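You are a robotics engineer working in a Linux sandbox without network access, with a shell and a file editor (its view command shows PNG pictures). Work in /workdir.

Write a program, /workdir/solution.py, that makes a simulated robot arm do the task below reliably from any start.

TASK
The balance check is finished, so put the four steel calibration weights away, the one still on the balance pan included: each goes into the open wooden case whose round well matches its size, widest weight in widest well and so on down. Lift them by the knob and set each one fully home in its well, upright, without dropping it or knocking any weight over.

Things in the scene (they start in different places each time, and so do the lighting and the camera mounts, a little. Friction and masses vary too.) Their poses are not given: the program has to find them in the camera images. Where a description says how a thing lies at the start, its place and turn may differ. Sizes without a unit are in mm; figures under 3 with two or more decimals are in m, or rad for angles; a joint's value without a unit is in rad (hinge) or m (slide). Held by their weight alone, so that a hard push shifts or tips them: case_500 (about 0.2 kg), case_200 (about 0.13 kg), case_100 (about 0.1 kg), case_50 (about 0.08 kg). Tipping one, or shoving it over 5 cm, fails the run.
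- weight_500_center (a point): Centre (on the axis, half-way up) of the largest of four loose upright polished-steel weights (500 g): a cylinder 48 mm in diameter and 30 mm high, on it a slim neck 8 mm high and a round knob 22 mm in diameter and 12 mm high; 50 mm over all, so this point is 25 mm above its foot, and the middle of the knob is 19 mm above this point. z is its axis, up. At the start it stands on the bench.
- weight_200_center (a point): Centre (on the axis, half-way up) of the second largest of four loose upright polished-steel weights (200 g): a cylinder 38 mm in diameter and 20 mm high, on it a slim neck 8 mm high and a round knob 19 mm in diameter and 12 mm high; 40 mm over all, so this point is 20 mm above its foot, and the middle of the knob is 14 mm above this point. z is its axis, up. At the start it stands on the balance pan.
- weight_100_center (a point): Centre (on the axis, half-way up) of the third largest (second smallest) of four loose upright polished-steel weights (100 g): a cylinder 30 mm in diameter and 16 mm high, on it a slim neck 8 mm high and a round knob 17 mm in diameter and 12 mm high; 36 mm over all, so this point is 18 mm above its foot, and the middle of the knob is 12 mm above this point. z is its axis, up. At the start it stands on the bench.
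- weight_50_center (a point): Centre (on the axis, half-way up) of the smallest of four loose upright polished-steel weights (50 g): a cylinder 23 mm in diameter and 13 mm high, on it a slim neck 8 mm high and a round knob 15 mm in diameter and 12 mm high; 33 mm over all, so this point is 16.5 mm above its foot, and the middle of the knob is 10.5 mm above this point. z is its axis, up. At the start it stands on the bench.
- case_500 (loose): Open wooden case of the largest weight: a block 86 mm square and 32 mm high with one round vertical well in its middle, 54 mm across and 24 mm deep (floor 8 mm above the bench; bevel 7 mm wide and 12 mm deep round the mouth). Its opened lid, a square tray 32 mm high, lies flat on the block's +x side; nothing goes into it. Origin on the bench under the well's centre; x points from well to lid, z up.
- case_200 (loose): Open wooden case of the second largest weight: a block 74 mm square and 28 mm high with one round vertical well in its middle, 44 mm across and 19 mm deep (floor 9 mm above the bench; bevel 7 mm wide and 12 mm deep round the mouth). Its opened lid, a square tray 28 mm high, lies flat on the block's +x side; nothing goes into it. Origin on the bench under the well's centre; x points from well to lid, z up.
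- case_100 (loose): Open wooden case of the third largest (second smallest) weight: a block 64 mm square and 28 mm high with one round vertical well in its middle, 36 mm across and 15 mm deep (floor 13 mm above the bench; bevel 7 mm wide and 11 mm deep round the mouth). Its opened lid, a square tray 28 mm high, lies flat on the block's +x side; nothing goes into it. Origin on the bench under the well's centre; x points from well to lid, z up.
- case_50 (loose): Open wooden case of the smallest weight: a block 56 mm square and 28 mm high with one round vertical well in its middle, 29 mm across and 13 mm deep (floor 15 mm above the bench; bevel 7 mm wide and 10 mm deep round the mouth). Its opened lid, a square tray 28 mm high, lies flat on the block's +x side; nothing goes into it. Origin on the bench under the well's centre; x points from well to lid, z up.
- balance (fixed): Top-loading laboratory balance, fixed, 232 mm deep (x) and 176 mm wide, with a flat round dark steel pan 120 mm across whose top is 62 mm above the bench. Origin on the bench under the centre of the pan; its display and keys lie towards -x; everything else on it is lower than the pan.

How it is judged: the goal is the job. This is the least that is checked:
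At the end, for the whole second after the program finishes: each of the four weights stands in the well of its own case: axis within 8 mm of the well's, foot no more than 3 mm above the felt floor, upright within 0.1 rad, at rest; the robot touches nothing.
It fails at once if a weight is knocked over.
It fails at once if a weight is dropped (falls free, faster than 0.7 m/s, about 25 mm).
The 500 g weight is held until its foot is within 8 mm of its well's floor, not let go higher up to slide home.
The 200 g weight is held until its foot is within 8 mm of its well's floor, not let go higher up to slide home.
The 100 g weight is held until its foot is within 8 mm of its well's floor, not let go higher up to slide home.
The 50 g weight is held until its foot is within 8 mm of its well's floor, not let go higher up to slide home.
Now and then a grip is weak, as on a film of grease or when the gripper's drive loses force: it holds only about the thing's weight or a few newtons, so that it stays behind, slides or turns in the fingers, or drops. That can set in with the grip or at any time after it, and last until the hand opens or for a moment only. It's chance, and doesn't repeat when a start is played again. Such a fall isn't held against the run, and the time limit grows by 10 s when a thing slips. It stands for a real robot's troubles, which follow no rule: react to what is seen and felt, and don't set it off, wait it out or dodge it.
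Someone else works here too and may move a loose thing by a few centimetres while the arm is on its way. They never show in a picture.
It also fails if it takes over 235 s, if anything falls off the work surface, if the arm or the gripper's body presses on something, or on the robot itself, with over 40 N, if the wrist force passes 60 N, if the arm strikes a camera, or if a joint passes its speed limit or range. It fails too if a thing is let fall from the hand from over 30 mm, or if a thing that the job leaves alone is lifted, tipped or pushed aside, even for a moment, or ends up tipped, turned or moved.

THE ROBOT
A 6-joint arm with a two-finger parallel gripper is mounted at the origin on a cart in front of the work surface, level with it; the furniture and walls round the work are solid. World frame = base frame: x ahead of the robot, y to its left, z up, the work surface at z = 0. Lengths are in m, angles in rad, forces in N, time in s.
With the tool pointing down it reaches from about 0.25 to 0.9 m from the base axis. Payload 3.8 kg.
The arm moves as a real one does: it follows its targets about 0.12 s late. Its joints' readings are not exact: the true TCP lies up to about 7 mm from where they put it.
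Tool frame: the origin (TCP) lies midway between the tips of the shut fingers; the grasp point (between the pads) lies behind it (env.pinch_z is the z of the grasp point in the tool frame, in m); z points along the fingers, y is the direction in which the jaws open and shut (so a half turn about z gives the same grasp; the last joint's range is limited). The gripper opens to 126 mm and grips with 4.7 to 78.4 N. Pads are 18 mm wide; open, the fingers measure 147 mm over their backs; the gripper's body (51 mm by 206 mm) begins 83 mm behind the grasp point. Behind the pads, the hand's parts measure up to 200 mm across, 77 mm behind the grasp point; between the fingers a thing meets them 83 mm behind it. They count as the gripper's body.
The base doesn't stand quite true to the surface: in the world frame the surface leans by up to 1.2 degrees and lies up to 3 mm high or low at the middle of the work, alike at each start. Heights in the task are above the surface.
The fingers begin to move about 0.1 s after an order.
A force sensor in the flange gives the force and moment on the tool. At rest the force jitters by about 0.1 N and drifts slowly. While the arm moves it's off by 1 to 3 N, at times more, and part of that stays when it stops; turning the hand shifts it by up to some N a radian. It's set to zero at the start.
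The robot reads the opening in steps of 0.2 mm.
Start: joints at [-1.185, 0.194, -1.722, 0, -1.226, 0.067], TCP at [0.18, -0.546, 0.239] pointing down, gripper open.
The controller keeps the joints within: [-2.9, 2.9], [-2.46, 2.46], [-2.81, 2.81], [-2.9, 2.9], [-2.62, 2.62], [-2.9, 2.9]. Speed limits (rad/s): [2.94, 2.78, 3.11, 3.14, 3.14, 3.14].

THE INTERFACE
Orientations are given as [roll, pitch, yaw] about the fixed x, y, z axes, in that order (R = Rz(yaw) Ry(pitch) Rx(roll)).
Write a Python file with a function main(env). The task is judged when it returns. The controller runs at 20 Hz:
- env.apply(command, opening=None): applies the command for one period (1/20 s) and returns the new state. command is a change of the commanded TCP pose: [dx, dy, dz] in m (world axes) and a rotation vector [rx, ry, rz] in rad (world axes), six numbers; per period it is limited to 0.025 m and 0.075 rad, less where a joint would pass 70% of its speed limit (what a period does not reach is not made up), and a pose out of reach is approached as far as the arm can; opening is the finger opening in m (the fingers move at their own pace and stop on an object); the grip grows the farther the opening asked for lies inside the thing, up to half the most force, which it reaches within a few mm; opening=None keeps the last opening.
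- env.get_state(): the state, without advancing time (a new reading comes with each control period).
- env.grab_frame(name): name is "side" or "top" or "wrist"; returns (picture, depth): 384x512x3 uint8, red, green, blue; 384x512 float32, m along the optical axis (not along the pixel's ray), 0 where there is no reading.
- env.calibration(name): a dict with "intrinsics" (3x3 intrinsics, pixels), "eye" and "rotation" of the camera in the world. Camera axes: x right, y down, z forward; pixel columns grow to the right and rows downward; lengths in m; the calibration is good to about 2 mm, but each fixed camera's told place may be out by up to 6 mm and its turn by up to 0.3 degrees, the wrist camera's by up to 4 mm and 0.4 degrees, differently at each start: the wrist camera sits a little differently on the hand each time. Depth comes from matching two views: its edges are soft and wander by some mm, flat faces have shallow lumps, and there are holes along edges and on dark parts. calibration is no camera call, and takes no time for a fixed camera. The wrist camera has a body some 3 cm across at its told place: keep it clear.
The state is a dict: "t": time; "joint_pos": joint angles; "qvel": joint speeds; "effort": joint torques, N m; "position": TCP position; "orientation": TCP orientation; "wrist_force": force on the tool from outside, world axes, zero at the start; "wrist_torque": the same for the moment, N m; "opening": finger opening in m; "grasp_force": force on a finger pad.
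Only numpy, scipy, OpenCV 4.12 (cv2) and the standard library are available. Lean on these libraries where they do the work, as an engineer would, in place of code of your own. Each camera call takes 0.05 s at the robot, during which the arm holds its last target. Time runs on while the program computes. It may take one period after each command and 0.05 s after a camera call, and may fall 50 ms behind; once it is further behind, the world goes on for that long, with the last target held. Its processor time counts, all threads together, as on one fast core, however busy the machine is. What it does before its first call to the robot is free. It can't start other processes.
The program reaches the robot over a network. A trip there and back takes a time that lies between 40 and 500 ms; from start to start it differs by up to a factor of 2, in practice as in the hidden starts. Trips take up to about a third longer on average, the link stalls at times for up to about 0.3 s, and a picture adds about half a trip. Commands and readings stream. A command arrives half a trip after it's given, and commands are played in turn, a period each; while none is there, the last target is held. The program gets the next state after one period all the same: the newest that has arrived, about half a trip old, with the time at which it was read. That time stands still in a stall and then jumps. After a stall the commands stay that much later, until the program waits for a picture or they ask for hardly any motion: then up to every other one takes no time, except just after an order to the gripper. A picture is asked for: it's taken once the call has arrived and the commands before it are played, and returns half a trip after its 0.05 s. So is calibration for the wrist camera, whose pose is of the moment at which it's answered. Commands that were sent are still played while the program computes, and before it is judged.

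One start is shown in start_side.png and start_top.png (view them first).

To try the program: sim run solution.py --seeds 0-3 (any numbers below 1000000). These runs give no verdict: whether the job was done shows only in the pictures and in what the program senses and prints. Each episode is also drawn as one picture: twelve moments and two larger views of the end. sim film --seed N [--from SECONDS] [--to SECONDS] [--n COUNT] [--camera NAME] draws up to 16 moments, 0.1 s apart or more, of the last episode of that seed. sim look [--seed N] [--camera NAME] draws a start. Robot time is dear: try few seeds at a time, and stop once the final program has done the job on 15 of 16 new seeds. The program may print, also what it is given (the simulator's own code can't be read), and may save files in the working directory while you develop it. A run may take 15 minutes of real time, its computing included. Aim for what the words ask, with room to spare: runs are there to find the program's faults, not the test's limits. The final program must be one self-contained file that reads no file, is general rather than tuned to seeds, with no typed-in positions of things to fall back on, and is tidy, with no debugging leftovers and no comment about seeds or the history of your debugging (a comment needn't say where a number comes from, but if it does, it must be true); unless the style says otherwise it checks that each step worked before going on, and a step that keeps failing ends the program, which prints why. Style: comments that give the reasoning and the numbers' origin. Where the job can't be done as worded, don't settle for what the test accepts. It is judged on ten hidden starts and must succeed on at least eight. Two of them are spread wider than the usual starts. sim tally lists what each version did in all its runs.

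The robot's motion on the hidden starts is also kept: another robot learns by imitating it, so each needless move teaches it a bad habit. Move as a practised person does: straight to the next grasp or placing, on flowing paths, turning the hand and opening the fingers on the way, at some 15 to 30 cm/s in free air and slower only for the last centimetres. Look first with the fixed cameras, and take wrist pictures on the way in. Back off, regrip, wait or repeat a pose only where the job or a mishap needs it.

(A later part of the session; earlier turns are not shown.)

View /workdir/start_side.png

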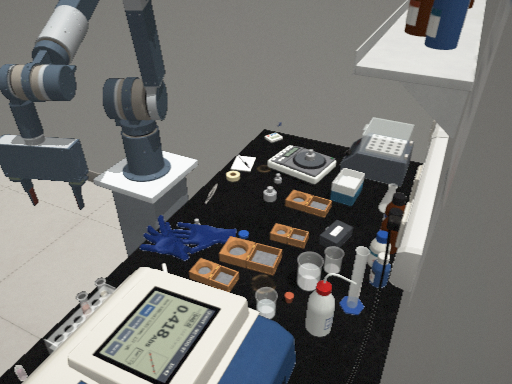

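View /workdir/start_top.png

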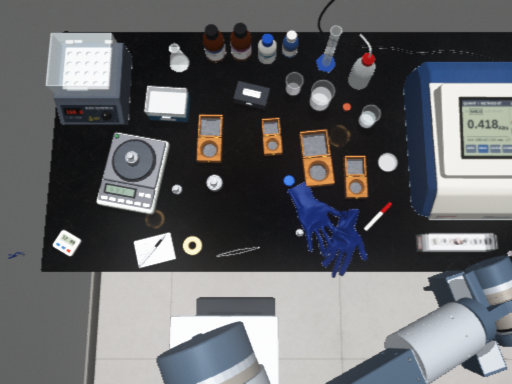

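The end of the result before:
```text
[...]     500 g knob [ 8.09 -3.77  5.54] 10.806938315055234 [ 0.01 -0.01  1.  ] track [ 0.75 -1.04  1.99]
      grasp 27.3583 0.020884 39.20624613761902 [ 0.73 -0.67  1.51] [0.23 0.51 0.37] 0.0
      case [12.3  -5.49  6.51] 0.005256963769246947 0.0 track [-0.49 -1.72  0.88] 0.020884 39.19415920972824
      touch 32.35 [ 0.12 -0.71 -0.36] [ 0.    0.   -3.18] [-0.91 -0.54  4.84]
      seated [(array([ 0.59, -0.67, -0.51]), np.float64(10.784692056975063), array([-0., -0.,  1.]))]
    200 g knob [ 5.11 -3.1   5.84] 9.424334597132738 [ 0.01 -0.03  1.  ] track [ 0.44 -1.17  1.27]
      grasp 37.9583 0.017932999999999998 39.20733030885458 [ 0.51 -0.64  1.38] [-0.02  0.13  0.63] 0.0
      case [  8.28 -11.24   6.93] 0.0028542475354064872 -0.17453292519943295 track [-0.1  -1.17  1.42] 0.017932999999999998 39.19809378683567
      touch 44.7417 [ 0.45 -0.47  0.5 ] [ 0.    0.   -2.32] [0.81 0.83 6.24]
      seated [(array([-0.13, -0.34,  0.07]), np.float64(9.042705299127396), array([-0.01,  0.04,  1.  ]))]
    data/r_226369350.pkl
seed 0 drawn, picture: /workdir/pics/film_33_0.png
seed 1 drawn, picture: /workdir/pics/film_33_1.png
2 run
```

View /workdir/pics/film_33_0.png

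```bash
cd /workdir; cat > lg.py <<'E'
import pickle,sys,numpy as np,cv2
np.set_printoptions(suppress=True,linewidth=200,precision=1)
d=pickle.load(open(sys.argv[1],'rb'))
if len(sys.argv)>2:
  a,b=map(float,sys.argv[2:4])
  for c,o,s in d['log']:
    if a<=s['t']<=b:print('%.2f'%s['t'],'PIC' if c is None else c[:3]*1e3,o if c is None or o is None else round(o*1e3),s['position']*1e3,s['wrist_force'],'%.1f %.1f'%(s['opening']*1e3,s['grasp_force']))
I=[v['f'][0][20:330,130:430,::-1] for v in d['views']];I+=[I[0]*0]*(-len(I)%6)
cv2.imwrite('a.png',np.vstack([np.hstack(I[i:i+6]) for i in range(0,len(I),6)]))
E
python3 lg.py data/r_226368060.pkl 30.5 38.5
```

View /workdir/a.png

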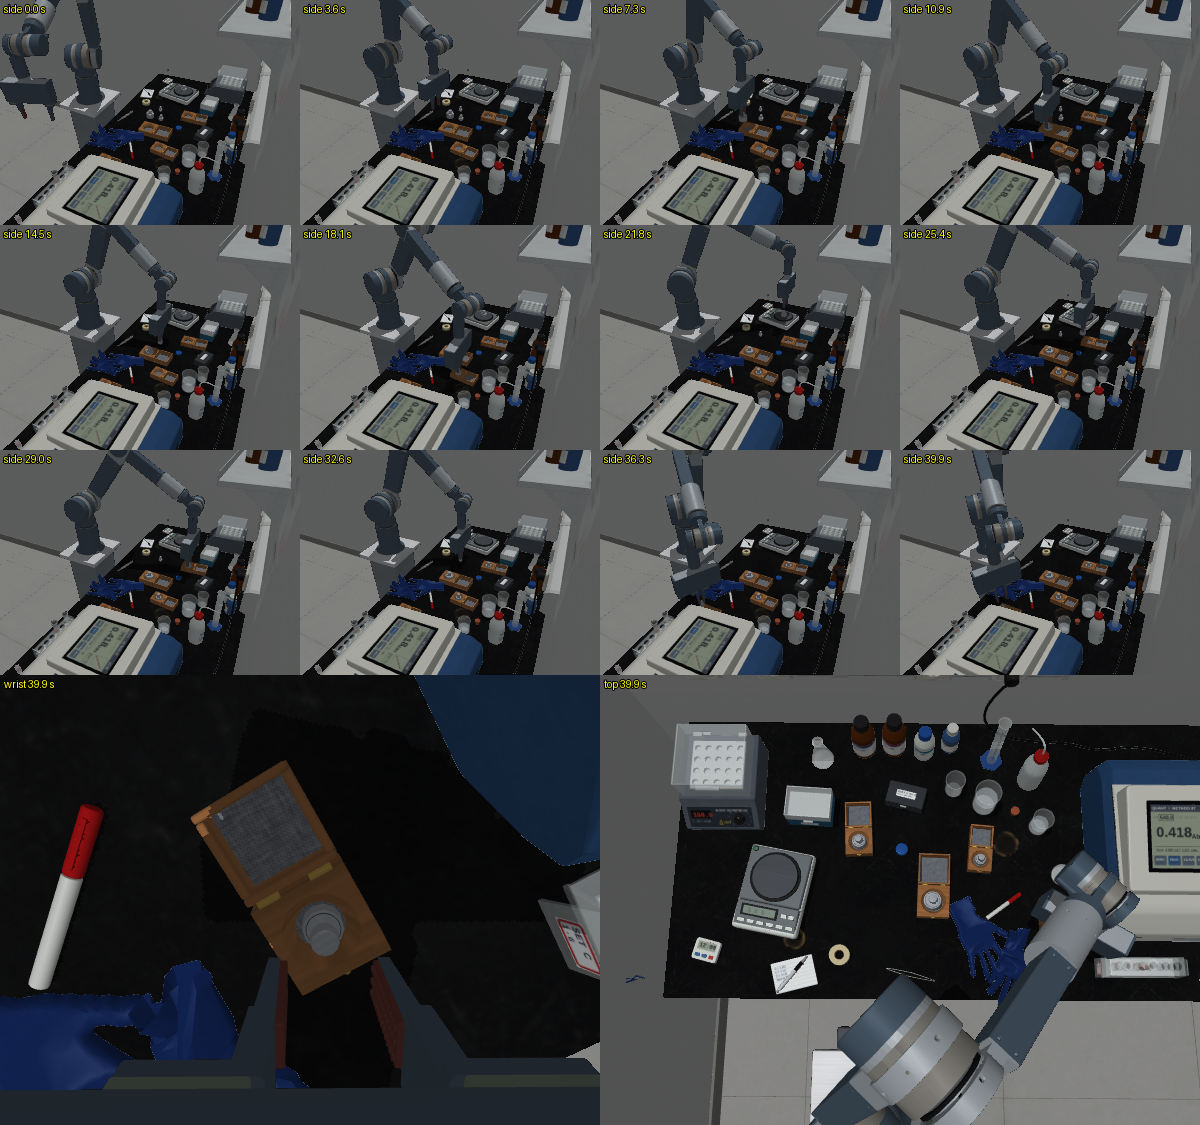

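```text
30.77 PIC wrist [522.   54.9  69.4] [-8.1 -3.9 -0. ] 35.0 0.0
30.82 [ 0.   0.1 -0.3] 35 [522.   54.9  69.4] [-8.  -3.9 -0. ] 35.0 0.0
30.87 [ 0.2  0.3 -1.3] 35 [522.1  54.9  69.4] [-8.  -3.8  0.2] 35.0 0.0
30.93 [ 0.3  0.6 -2.9] 35 [522.1  54.9  69.4] [-8.1 -3.8  0.2] 35.0 0.0
30.97 [ 0.5  0.9 -4.5] 35 [522.1  54.9  69.4] [-8.  -3.7 -0.1] 35.0 0.0
31.02 [ 0.5  0.9 -5.5] 35 [522.1  54.9  69.4] [-8.  -3.8 -0. ] 35.0 0.0
31.07 [ 0.4  0.7 -5.9] 35 [522.1  54.9  69.4] [-7.9 -3.8  0.1] 35.0 0.0
31.12 [ 0.2  0.4 -5.9] 35 [522.1  54.9  69.4] [-8.  -4.  -0.2] 35.0 0.0
31.17 [ 0.1  0.1 -5.6] 35 [522.3  54.9  69.4] [-8.1 -3.9  0. ] 35.0 0.0
31.23 [ 0.   0.  -4.8] 35 [523.   55.   69.3] [-7.9 -3.9  0.4] 35.0 0.0
31.27 [ 0.   0.  -3.7] 35 [524.   55.3  68.3] [-8.1 -3.6  0.1] 35.0 0.0
31.32 [ 0.   0.  -2.7] 35 [524.9  55.8  66.3] [-8.  -3.9  0.7] 35.0 0.0
31.37 [ 0.  0. -2.] 35 [526.   56.8  62.1] [-8.9 -3.9  0.8] 35.0 0.0
31.42 [ 0.   0.  -1.4] 35 [526.8  57.8  56.6] [-8.2 -4.   0.5] 35.0 0.0
31.47 [ 0.   0.  -0.9] 35 [526.9  58.5  50. ] [-9.  -3.   0.7] 35.0 0.0
31.52 [ 0.   0.  -0.4] 35 [526.2  58.9  43.1] [-8.8 -3.3  0.7] 35.0 0.0
31.57 [ 0.   0.  -0.1] 35 [525.1  59.   36.6] [-8.4 -3.7  0. ] 35.0 0.0
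31.62 [0. 0. 0.] 9 [524.1  58.9  31.2] [-8.8 -4.  -0. ] 35.0 0.0
31.67 [0. 0. 0.] 9 [523.4  58.7  27.1] [-8.  -3.6 -0.5] 35.0 0.0
31.72 [0. 0. 0.] 9 [523.2  58.7  24.4] [-8.5 -3.2 -0.4] 35.0 0.0
31.77 [0. 0. 0.] 9 [523.4  58.7  22.7] [-8.4 -3.2 -0.3] 35.0 0.0
31.82 [0. 0. 0.] 9 [523.8  58.8  21.8] [-8.1 -3.7  0.2] 35.0 0.0
31.87 [0. 0. 0.] 9 [524.2  58.9  21.5] [-8.2 -3.7  0. ] 35.0 0.0
31.92 [0. 0. 0.] 9 [524.4  58.9  21.4] [-8.3 -3.6  0.2] 35.0 0.0
31.97 [0. 0. 0.] 9 [524.6  59.   21.4] [-8.3 -3.9  0.1] 34.0 0.0
32.02 [0. 0. 0.] 9 [524.6  59.   21.4] [-8.2 -3.8  0.3] 27.5 0.0
32.07 [0. 0. 0.] 9 [524.7  59.   21.4] [-8.1 -3.7  0.2] 17.7 0.0
32.12 [0. 0. 0.] 9 [524.6  59.   21.4] [-8.2 -3.6  0.6] 13.8 39.2
32.17 [0.  0.  0.2] 9 [524.6  59.   21.4] [-8.1 -3.6  0.3] 13.8 39.2
32.23 [0.  0.  0.8] 9 [524.6  59.   21.4] [-8.3 -3.7  0.3] 13.8 39.2
32.27 [0. 0. 2.] 9 [524.6  59.   21.4] [-8.3 -3.7  0.2] 13.8 39.2
32.32 [0.  0.  3.6] 9 [524.7  59.   21.4] [-8.1 -3.7  0.3] 13.8 39.2
32.37 [0.  0.  5.4] 9 [524.6  59.   21.4] [-8.4 -3.7  0.3] 13.8 39.2
32.42 [0. 0. 7.] 9 [524.6  59.   21.4] [-8.3 -3.7  0.2] 13.8 39.2
32.47 [0.  0.  8.2] 9 [524.6  59.   21.4] [-8.1 -4.   0.4] 13.8 39.2
32.52 [-0.  -0.2  8.7] 9 [524.6  59.   21.4] [-8.2 -3.7  0.2] 13.8 39.2
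32.57 [-0.2 -0.9  8.5] 9 [524.6  59.   21.4] [-8.2 -3.6  0.4] 13.8 39.2
32.62 [-0.5 -2.4  7.5] 9 [524.7  59.   21.4] [-8.3 -3.7  0.1] 13.8 39.2
32.67 [-0.9 -4.6  6.1] 9 [524.1  58.9  22. ] [-7.5 -3.6 -1.2] 13.8 39.2
32.72 [-1.4 -7.3  4.5] 9 [522.3  58.5  23.9] [-8.1 -3.3 -1.4] 13.8 39.2
32.77 [-1.9 -9.9  2.8] 9 [520.2  58.1  28.4] [-8.  -3.7 -1.3] 13.8 39.2
32.82 [ -2.3 -11.9   1.5] 9 [518.6  57.8  35. ] [-9.  -4.1 -1.3] 13.8 39.2
32.87 [ -2.6 -13.1   0.6] 9 [518.1  57.8  43.6] [-8.6 -4.3 -1.5] 13.8 39.2
32.92 [ -2.7 -13.6   0.2] 9 [518.8  57.9  53. ] [-8.3 -3.9 -0.8] 13.8 39.2
32.97 [ -2.7 -13.7   0.1] 9 [519.6  58.   62.1] [-8.2 -3.1 -0.5] 13.8 39.2
33.02 [ -2.7 -13.7   0. ] 9 [520.1  56.7  70.3] [-8.6 -2.4 -0.6] 13.8 39.2
33.07 [ -2.7 -13.7   0. ] 9 [520.2  52.7  77.3] [-8.1 -1.9  0.5] 13.8 39.2
33.12 [ -2.7 -13.7   0. ] 9 [520.6  45.6  83. ] [-8.2 -1.3 -0.2] 13.8 39.2
33.17 [ -2.7 -13.7   0. ] 9 [521.7  34.1  88.4] [-6.3 -2.4  1.2] 13.8 39.2
33.22 [ -2.7 -13.7   0. ] 9 [521.4  24.1  90.6] [-6.1 -1.9  0.1] 13.8 39.2
33.27 [ -2.7 -13.7   0. ] 9 [519.3  10.9  91.7] [-6.  -2.1  0.3] 13.8 39.2
33.32 [ -2.7 -13.7   0. ] 9 [516.1  -3.   91.7] [-7.2 -2.9 -0.3] 13.8 39.2
33.37 [ -2.7 -13.7   0. ] 9 [512.5 -17.2  91.3] [-8.1 -3.8 -0.1] 13.8 39.2
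33.42 [ -2.7 -13.7   0. ] 9 [509.1 -31.2  91. ] [-8.5 -3.3 -0.6] 13.8 39.2
33.47 [ -2.7 -13.7   0. ] 9 [506.  -45.2  90.9] [-8.6 -2.2 -0.3] 13.8 39.2
33.52 [ -2.7 -13.7   0. ] 9 [503.2 -59.1  90.9] [-8.6 -2.8 -0.3] 13.8 39.2
33.58 [ -2.7 -13.7   0. ] 9 [500.  -75.2  91. ] [-7.4 -2.4 -0.8] 13.8 39.2
33.62 [ -2.7 -13.7   0. ] 9 [497.8 -86.7  91. ] [-7.  -1.4 -1.2] 13.8 39.2
33.67 [ -2.7 -13.7   0. ] 9 [ 495.2 -100.5   91.1] [-6.8 -2.8  0.5] 13.8 39.2
33.72 [ -2.7 -13.7   0. ] 9 [ 492.2 -114.3   91.1] [-7.6 -2.  -1. ] 13.8 39.2
33.77 [ -2.7 -13.7   0. ] 9 [ 488.8 -128.    91.1] [-5.9 -2.8 -0.7] 13.8 39.2
33.82 [ -2.7 -13.7   0. ] 9 [ 485.1 -141.5   91.1] [-5.7 -2.4  0.1] 13.8 39.2
33.87 [ -2.7 -13.7   0. ] 9 [ 481.7 -155.1   91.5] [-7.1 -2.2  0.2] 13.8 39.2
33.92 [ -2.7 -13.7   0. ] 9 [ 478.7 -171.1   92.1] [-6.7 -2.1 -0.2] 13.8 39.2
33.98 [ -2.7 -13.7   0. ] 9 [ 476.3 -184.9   92.6] [-7.4 -2.4 -0.3] 13.8 39.2
34.02 [ -2.7 -13.7   0. ] 9 [ 474.2 -196.4   92.9] [-7.9 -1.9  1.4] 13.8 39.2
34.08 [ -2.7 -13.7   0. ] 9 [ 471.3 -212.5   93. ] [-7.1 -1.3 -0. ] 13.8 39.2
34.12 [ -2.7 -13.7   0. ] 9 [ 469.1 -224.    93. ] [-6.9 -1.8 -0.3] 13.8 39.2
34.17 [ -2.7 -13.7   0. ] 9 [ 466.4 -237.8   93.1] [-7.6 -2.  -1. ] 13.8 39.2
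34.23 [ -2.7 -13.7   0. ] 9 [ 463.3 -253.8   93.1] [-6.8 -2.  -0.9] 13.8 39.2
34.27 [ -2.7 -13.7   0. ] 9 [ 461.1 -265.2   93.1] [-6.7 -1.9 -1. ] 13.8 39.2
34.32 [ -2.7 -13.7   0. ] 9 [ 458.4 -279.    93.2] [-6.5 -1.7 -2.2] 13.8 39.2
34.38 [ -2.7 -13.6   0. ] 9 [ 455.3 -295.    93.3] [-6.9 -1.4  0.2] 13.8 39.2
34.42 [ -2.6 -13.1   0. ] 9 [ 453.1 -306.5   93.3] [-7.4 -1.9 -0.2] 13.8 39.2
34.47 [ -2.3 -11.7   0. ] 9 [ 450.4 -320.2   93.4] [-5.8 -1.  -1. ] 13.8 39.2
34.52 [-1.9 -9.6  0. ] 9 [ 447.8 -334.    93.5] [-5.6 -0.1 -0. ] 13.8 39.2
34.58 [-1.4 -7.   0. ] 9 [ 444.7 -350.1   93.6] [-6.8 -1.6 -0.7] 13.8 39.2
34.62 [-0.9 -4.4  0. ] 9 [ 442.4 -361.5   93.6] [-7.  -1.1 -0.4] 13.8 39.2
34.67 [-0.4 -2.2  0. ] 9 [ 439.8 -375.2   93.7] [-6.  -0.4  0.5] 13.8 39.2
34.72 [-0.2 -0.8  0. ] 9 [ 437.1 -389.    93.8] [-5.3 -1.1 -0.2] 13.8 39.2
34.77 [-0.  -0.1  0. ] 9 [ 434.5 -402.5   93.9] [-5.5 -0.5 -0.6] 13.8 39.2
34.82 [0. 0. 0.] 9 [ 432.1 -415.3   93.9] [-5.9 -0.4 -0.1] 13.8 39.2
34.88 [0. 0. 0.] 9 [ 429.6 -428.7   93.9] [-6.3  0.  -0.1] 13.8 39.2
34.92 [0. 0. 0.] 9 [ 428.  -436.7   93.8] [-6.  -1.1 -0.8] 13.8 39.2
34.98 [0. 0. 0.] 9 [ 426.2 -445.    93.3] [-6.2 -2.2 -0.6] 13.8 39.2
35.44 PIC wrist [ 423.4 -451.3   89.9] [-5.8 -1.  -0.9] 13.8 39.2
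35.50 [ 0.2 -0.2 -0.1] 9 [ 423.6 -451.5   89.9] [-5.6 -1.  -0.5] 13.8 39.2
35.54 [ 1.  -0.7 -0.6] 9 [ 423.8 -451.7   89.9] [-5.6 -1.2 -0.6] 13.8 39.2
35.59 [ 2.3 -1.5 -1.3] 9 [ 423.9 -451.8   89.9] [-5.7 -1.2 -0.6] 13.8 39.2
35.64 [ 3.5 -2.3 -1.9] 9 [ 424.  -451.9   89.9] [-5.4 -1.1 -0.5] 14.5 12.3
35.69 [ 4.3 -2.8 -2.4] 9 [ 424.  -451.9   89.8] [-5.5 -1.1 -0.5] 14.8 3.8
35.74 [ 4.6 -3.  -2.5] 9 [ 423.9 -451.8   89.8] [-5.9 -1.1 -1. ] 13.8 39.3
35.79 [ 4.5 -2.9 -2.6] 9 [ 424.  -451.9   89.8] [-5.7 -0.8 -0.5] 13.8 39.2
35.84 [ 4.  -2.6 -2.9] 9 [ 423.9 -451.8   89.6] [-6.1 -0.7 -0.6] 13.8 39.2
35.90 [ 3.  -2.  -3.7] 9 [ 424.4 -452.3   89.4] [-6.2 -0.7  0.1] 13.8 39.2
35.94 [ 1.8 -1.2 -4.5] 9 [ 425.4 -453.2   89. ] [-6.4 -0.4  0. ] 13.8 39.2
35.99 [ 0.7 -0.5 -5. ] 9 [ 427.5 -455.2   87.9] [-6.2 -0.4  0.3] 13.8 39.2
36.04 [ 0.1 -0.1 -4.5] 9 [ 430.6 -458.1   86.3] [-5.9 -0.   0.3] 13.8 39.2
36.09 [ 0.   0.  -3.6] 9 [ 434.5 -461.7   83.9] [-5.9 -0.2 -0.1] 13.8 39.2
36.14 [ 0.   0.  -2.6] 9 [ 438.5 -465.6   81.2] [-6.3 -0.3 -0.4] 13.8 39.2
36.19 [ 0.   0.  -2.1] 9 [ 442.5 -469.1   78.1] [-6.  -1.1 -0.5] 13.8 39.2
36.25 [ 0.  0. -2.] 9 [ 446.5 -471.6   73.9] [-5.5 -1.3 -0.3] 13.8 39.2
36.29 [ 0.  0. -2.] 9 [ 448.4 -472.2   70.5] [-5.3 -1.3 -0.5] 13.8 39.2
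36.34 [ 0.   0.  -1.8] 9 [ 449.9 -472.3   65.8] [-5.8 -1.6 -0.2] 13.8 39.2
36.40 [ 0.   0.  -1.3] 9 [ 451.5 -472.4   60.3] [-5.8  0.1 -1.8] 13.8 39.2
36.45 [ 0.   0.  -0.8] 9 [ 452.9 -472.9   56.8] [-6.  -0.9 -1.1] 13.8 39.2
36.49 [ 0.   0.  -0.3] 9 [ 454.  -473.3   54.7] [-5.7 -0.9 -0.9] 13.8 39.2
36.54 [ 0.   0.  -0.1] 9 [ 454.9 -473.7   52.8] [-5.1 -1.1 -0.2] 13.8 39.2
36.59 [ 0.   0.  -0.2] 9 [ 455.2 -473.7   50.9] [-5.5 -0.6  0.1] 13.8 39.2
36.64 [ 0.   0.  -0.2] 9 [ 455.  -473.4   48.9] [-5.7 -1.  -0.7] 13.8 39.2
36.69 [ 0.   0.  -0.2] 9 [ 454.7 -472.9   46.8] [-5.6 -0.4 -0.8] 13.8 39.2
36.75 [ 0.   0.  -0.2] 9 [ 454.3 -472.5   44.6] [-6.1 -1.  -0.9] 13.8 39.2
36.79 [ 0.   0.  -0.2] 9 [ 454.1 -472.2   43.3] [-5.6 -0.7 -0.6] 13.8 39.2
36.85 [ 0.   0.  -0.2] 9 [ 453.9 -472.1   42.4] [-4.7  0.5 11.8] 13.8 39.2
36.90 [0. 0. 0.] 35 [ 453.8 -472.3   42.4] [-4.3  0.9 14. ] 13.8 39.2
36.95 [0. 0. 0.] 35 [ 453.9 -472.5   42.4] [-5.5  1.4 14.8] 13.8 39.2
37.00 [0. 0. 0.] 35 [ 454.  -472.6   42.4] [-5.9  1.1 14.5] 13.8 39.2
37.04 [0. 0. 0.] 35 [ 454.  -472.6   42.4] [-6.1  0.7 14. ] 13.8 39.2
37.10 [0. 0. 0.] 35 [ 454.2 -472.8   42.4] [-6.1  0.6 14.2] 13.8 39.2
37.15 [0. 0. 0.] 35 [ 454.2 -472.9   42.4] [-6.5  0.6 14.2] 13.8 39.2
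37.62 PIC wrist [ 453.4 -472.1   39.9] [-5.1 -1.2  0.3] 35.0 0.0
37.67 [0.  0.  0.2] 35 [ 453.4 -472.1   39.9] [-5.2 -1.2  0.4] 35.0 0.0
37.72 [0.  0.  0.8] 35 [ 453.4 -472.2   39.9] [-5.2 -1.2  0.3] 35.0 0.0
37.77 [0. 0. 2.] 35 [ 453.4 -472.1   39.9] [-5.4 -1.3  0.3] 35.0 0.0
37.82 [0.  0.  3.6] 35 [ 453.4 -472.1   39.9] [-5.2 -1.3  0.4] 35.0 0.0
37.87 [0.  0.  5.4] 35 [ 453.4 -472.1   39.9] [-5.4 -1.2  0.3] 35.0 0.0
37.92 [0. 0. 7.] 35 [ 453.4 -472.1   39.9] [-5.4 -1.2  0.4] 35.0 0.0
37.98 [0.  0.  7.8] 35 [ 453.4 -472.1   39.9] [-5.2 -1.4  0.5] 35.0 0.0
38.02 [0.  0.  7.5] 35 [ 453.4 -472.1   39.9] [-5.2 -1.3  0.3] 35.0 0.0
38.07 [0.  0.  6.3] 35 [ 453.4 -472.1   39.9] [-5.3 -1.1  0.4] 35.0 0.0
38.12 [0.  0.  4.6] 35 [ 453.4 -472.1   39.9] [-5.4 -1.3  0.2] 35.0 0.0
38.17 [0.  0.  2.9] 35 [ 453.4 -472.1   39.9] [-4.8 -1.6 -0.2] 35.0 0.0
38.22 [0.  0.  1.4] 35 [ 452.3 -471.1   41.3] [-4.8 -1.9 -0.7] 35.0 0.0
38.27 [0.  0.  0.5] 35 [ 450.3 -469.2   46. ] [-5.3 -0.1 -2. ] 35.0 0.0
38.32 [0.  0.  0.1] 35 [ 449.4 -468.4   51.4] [-5.7  0.5 -1. ] 35.0 0.0
```

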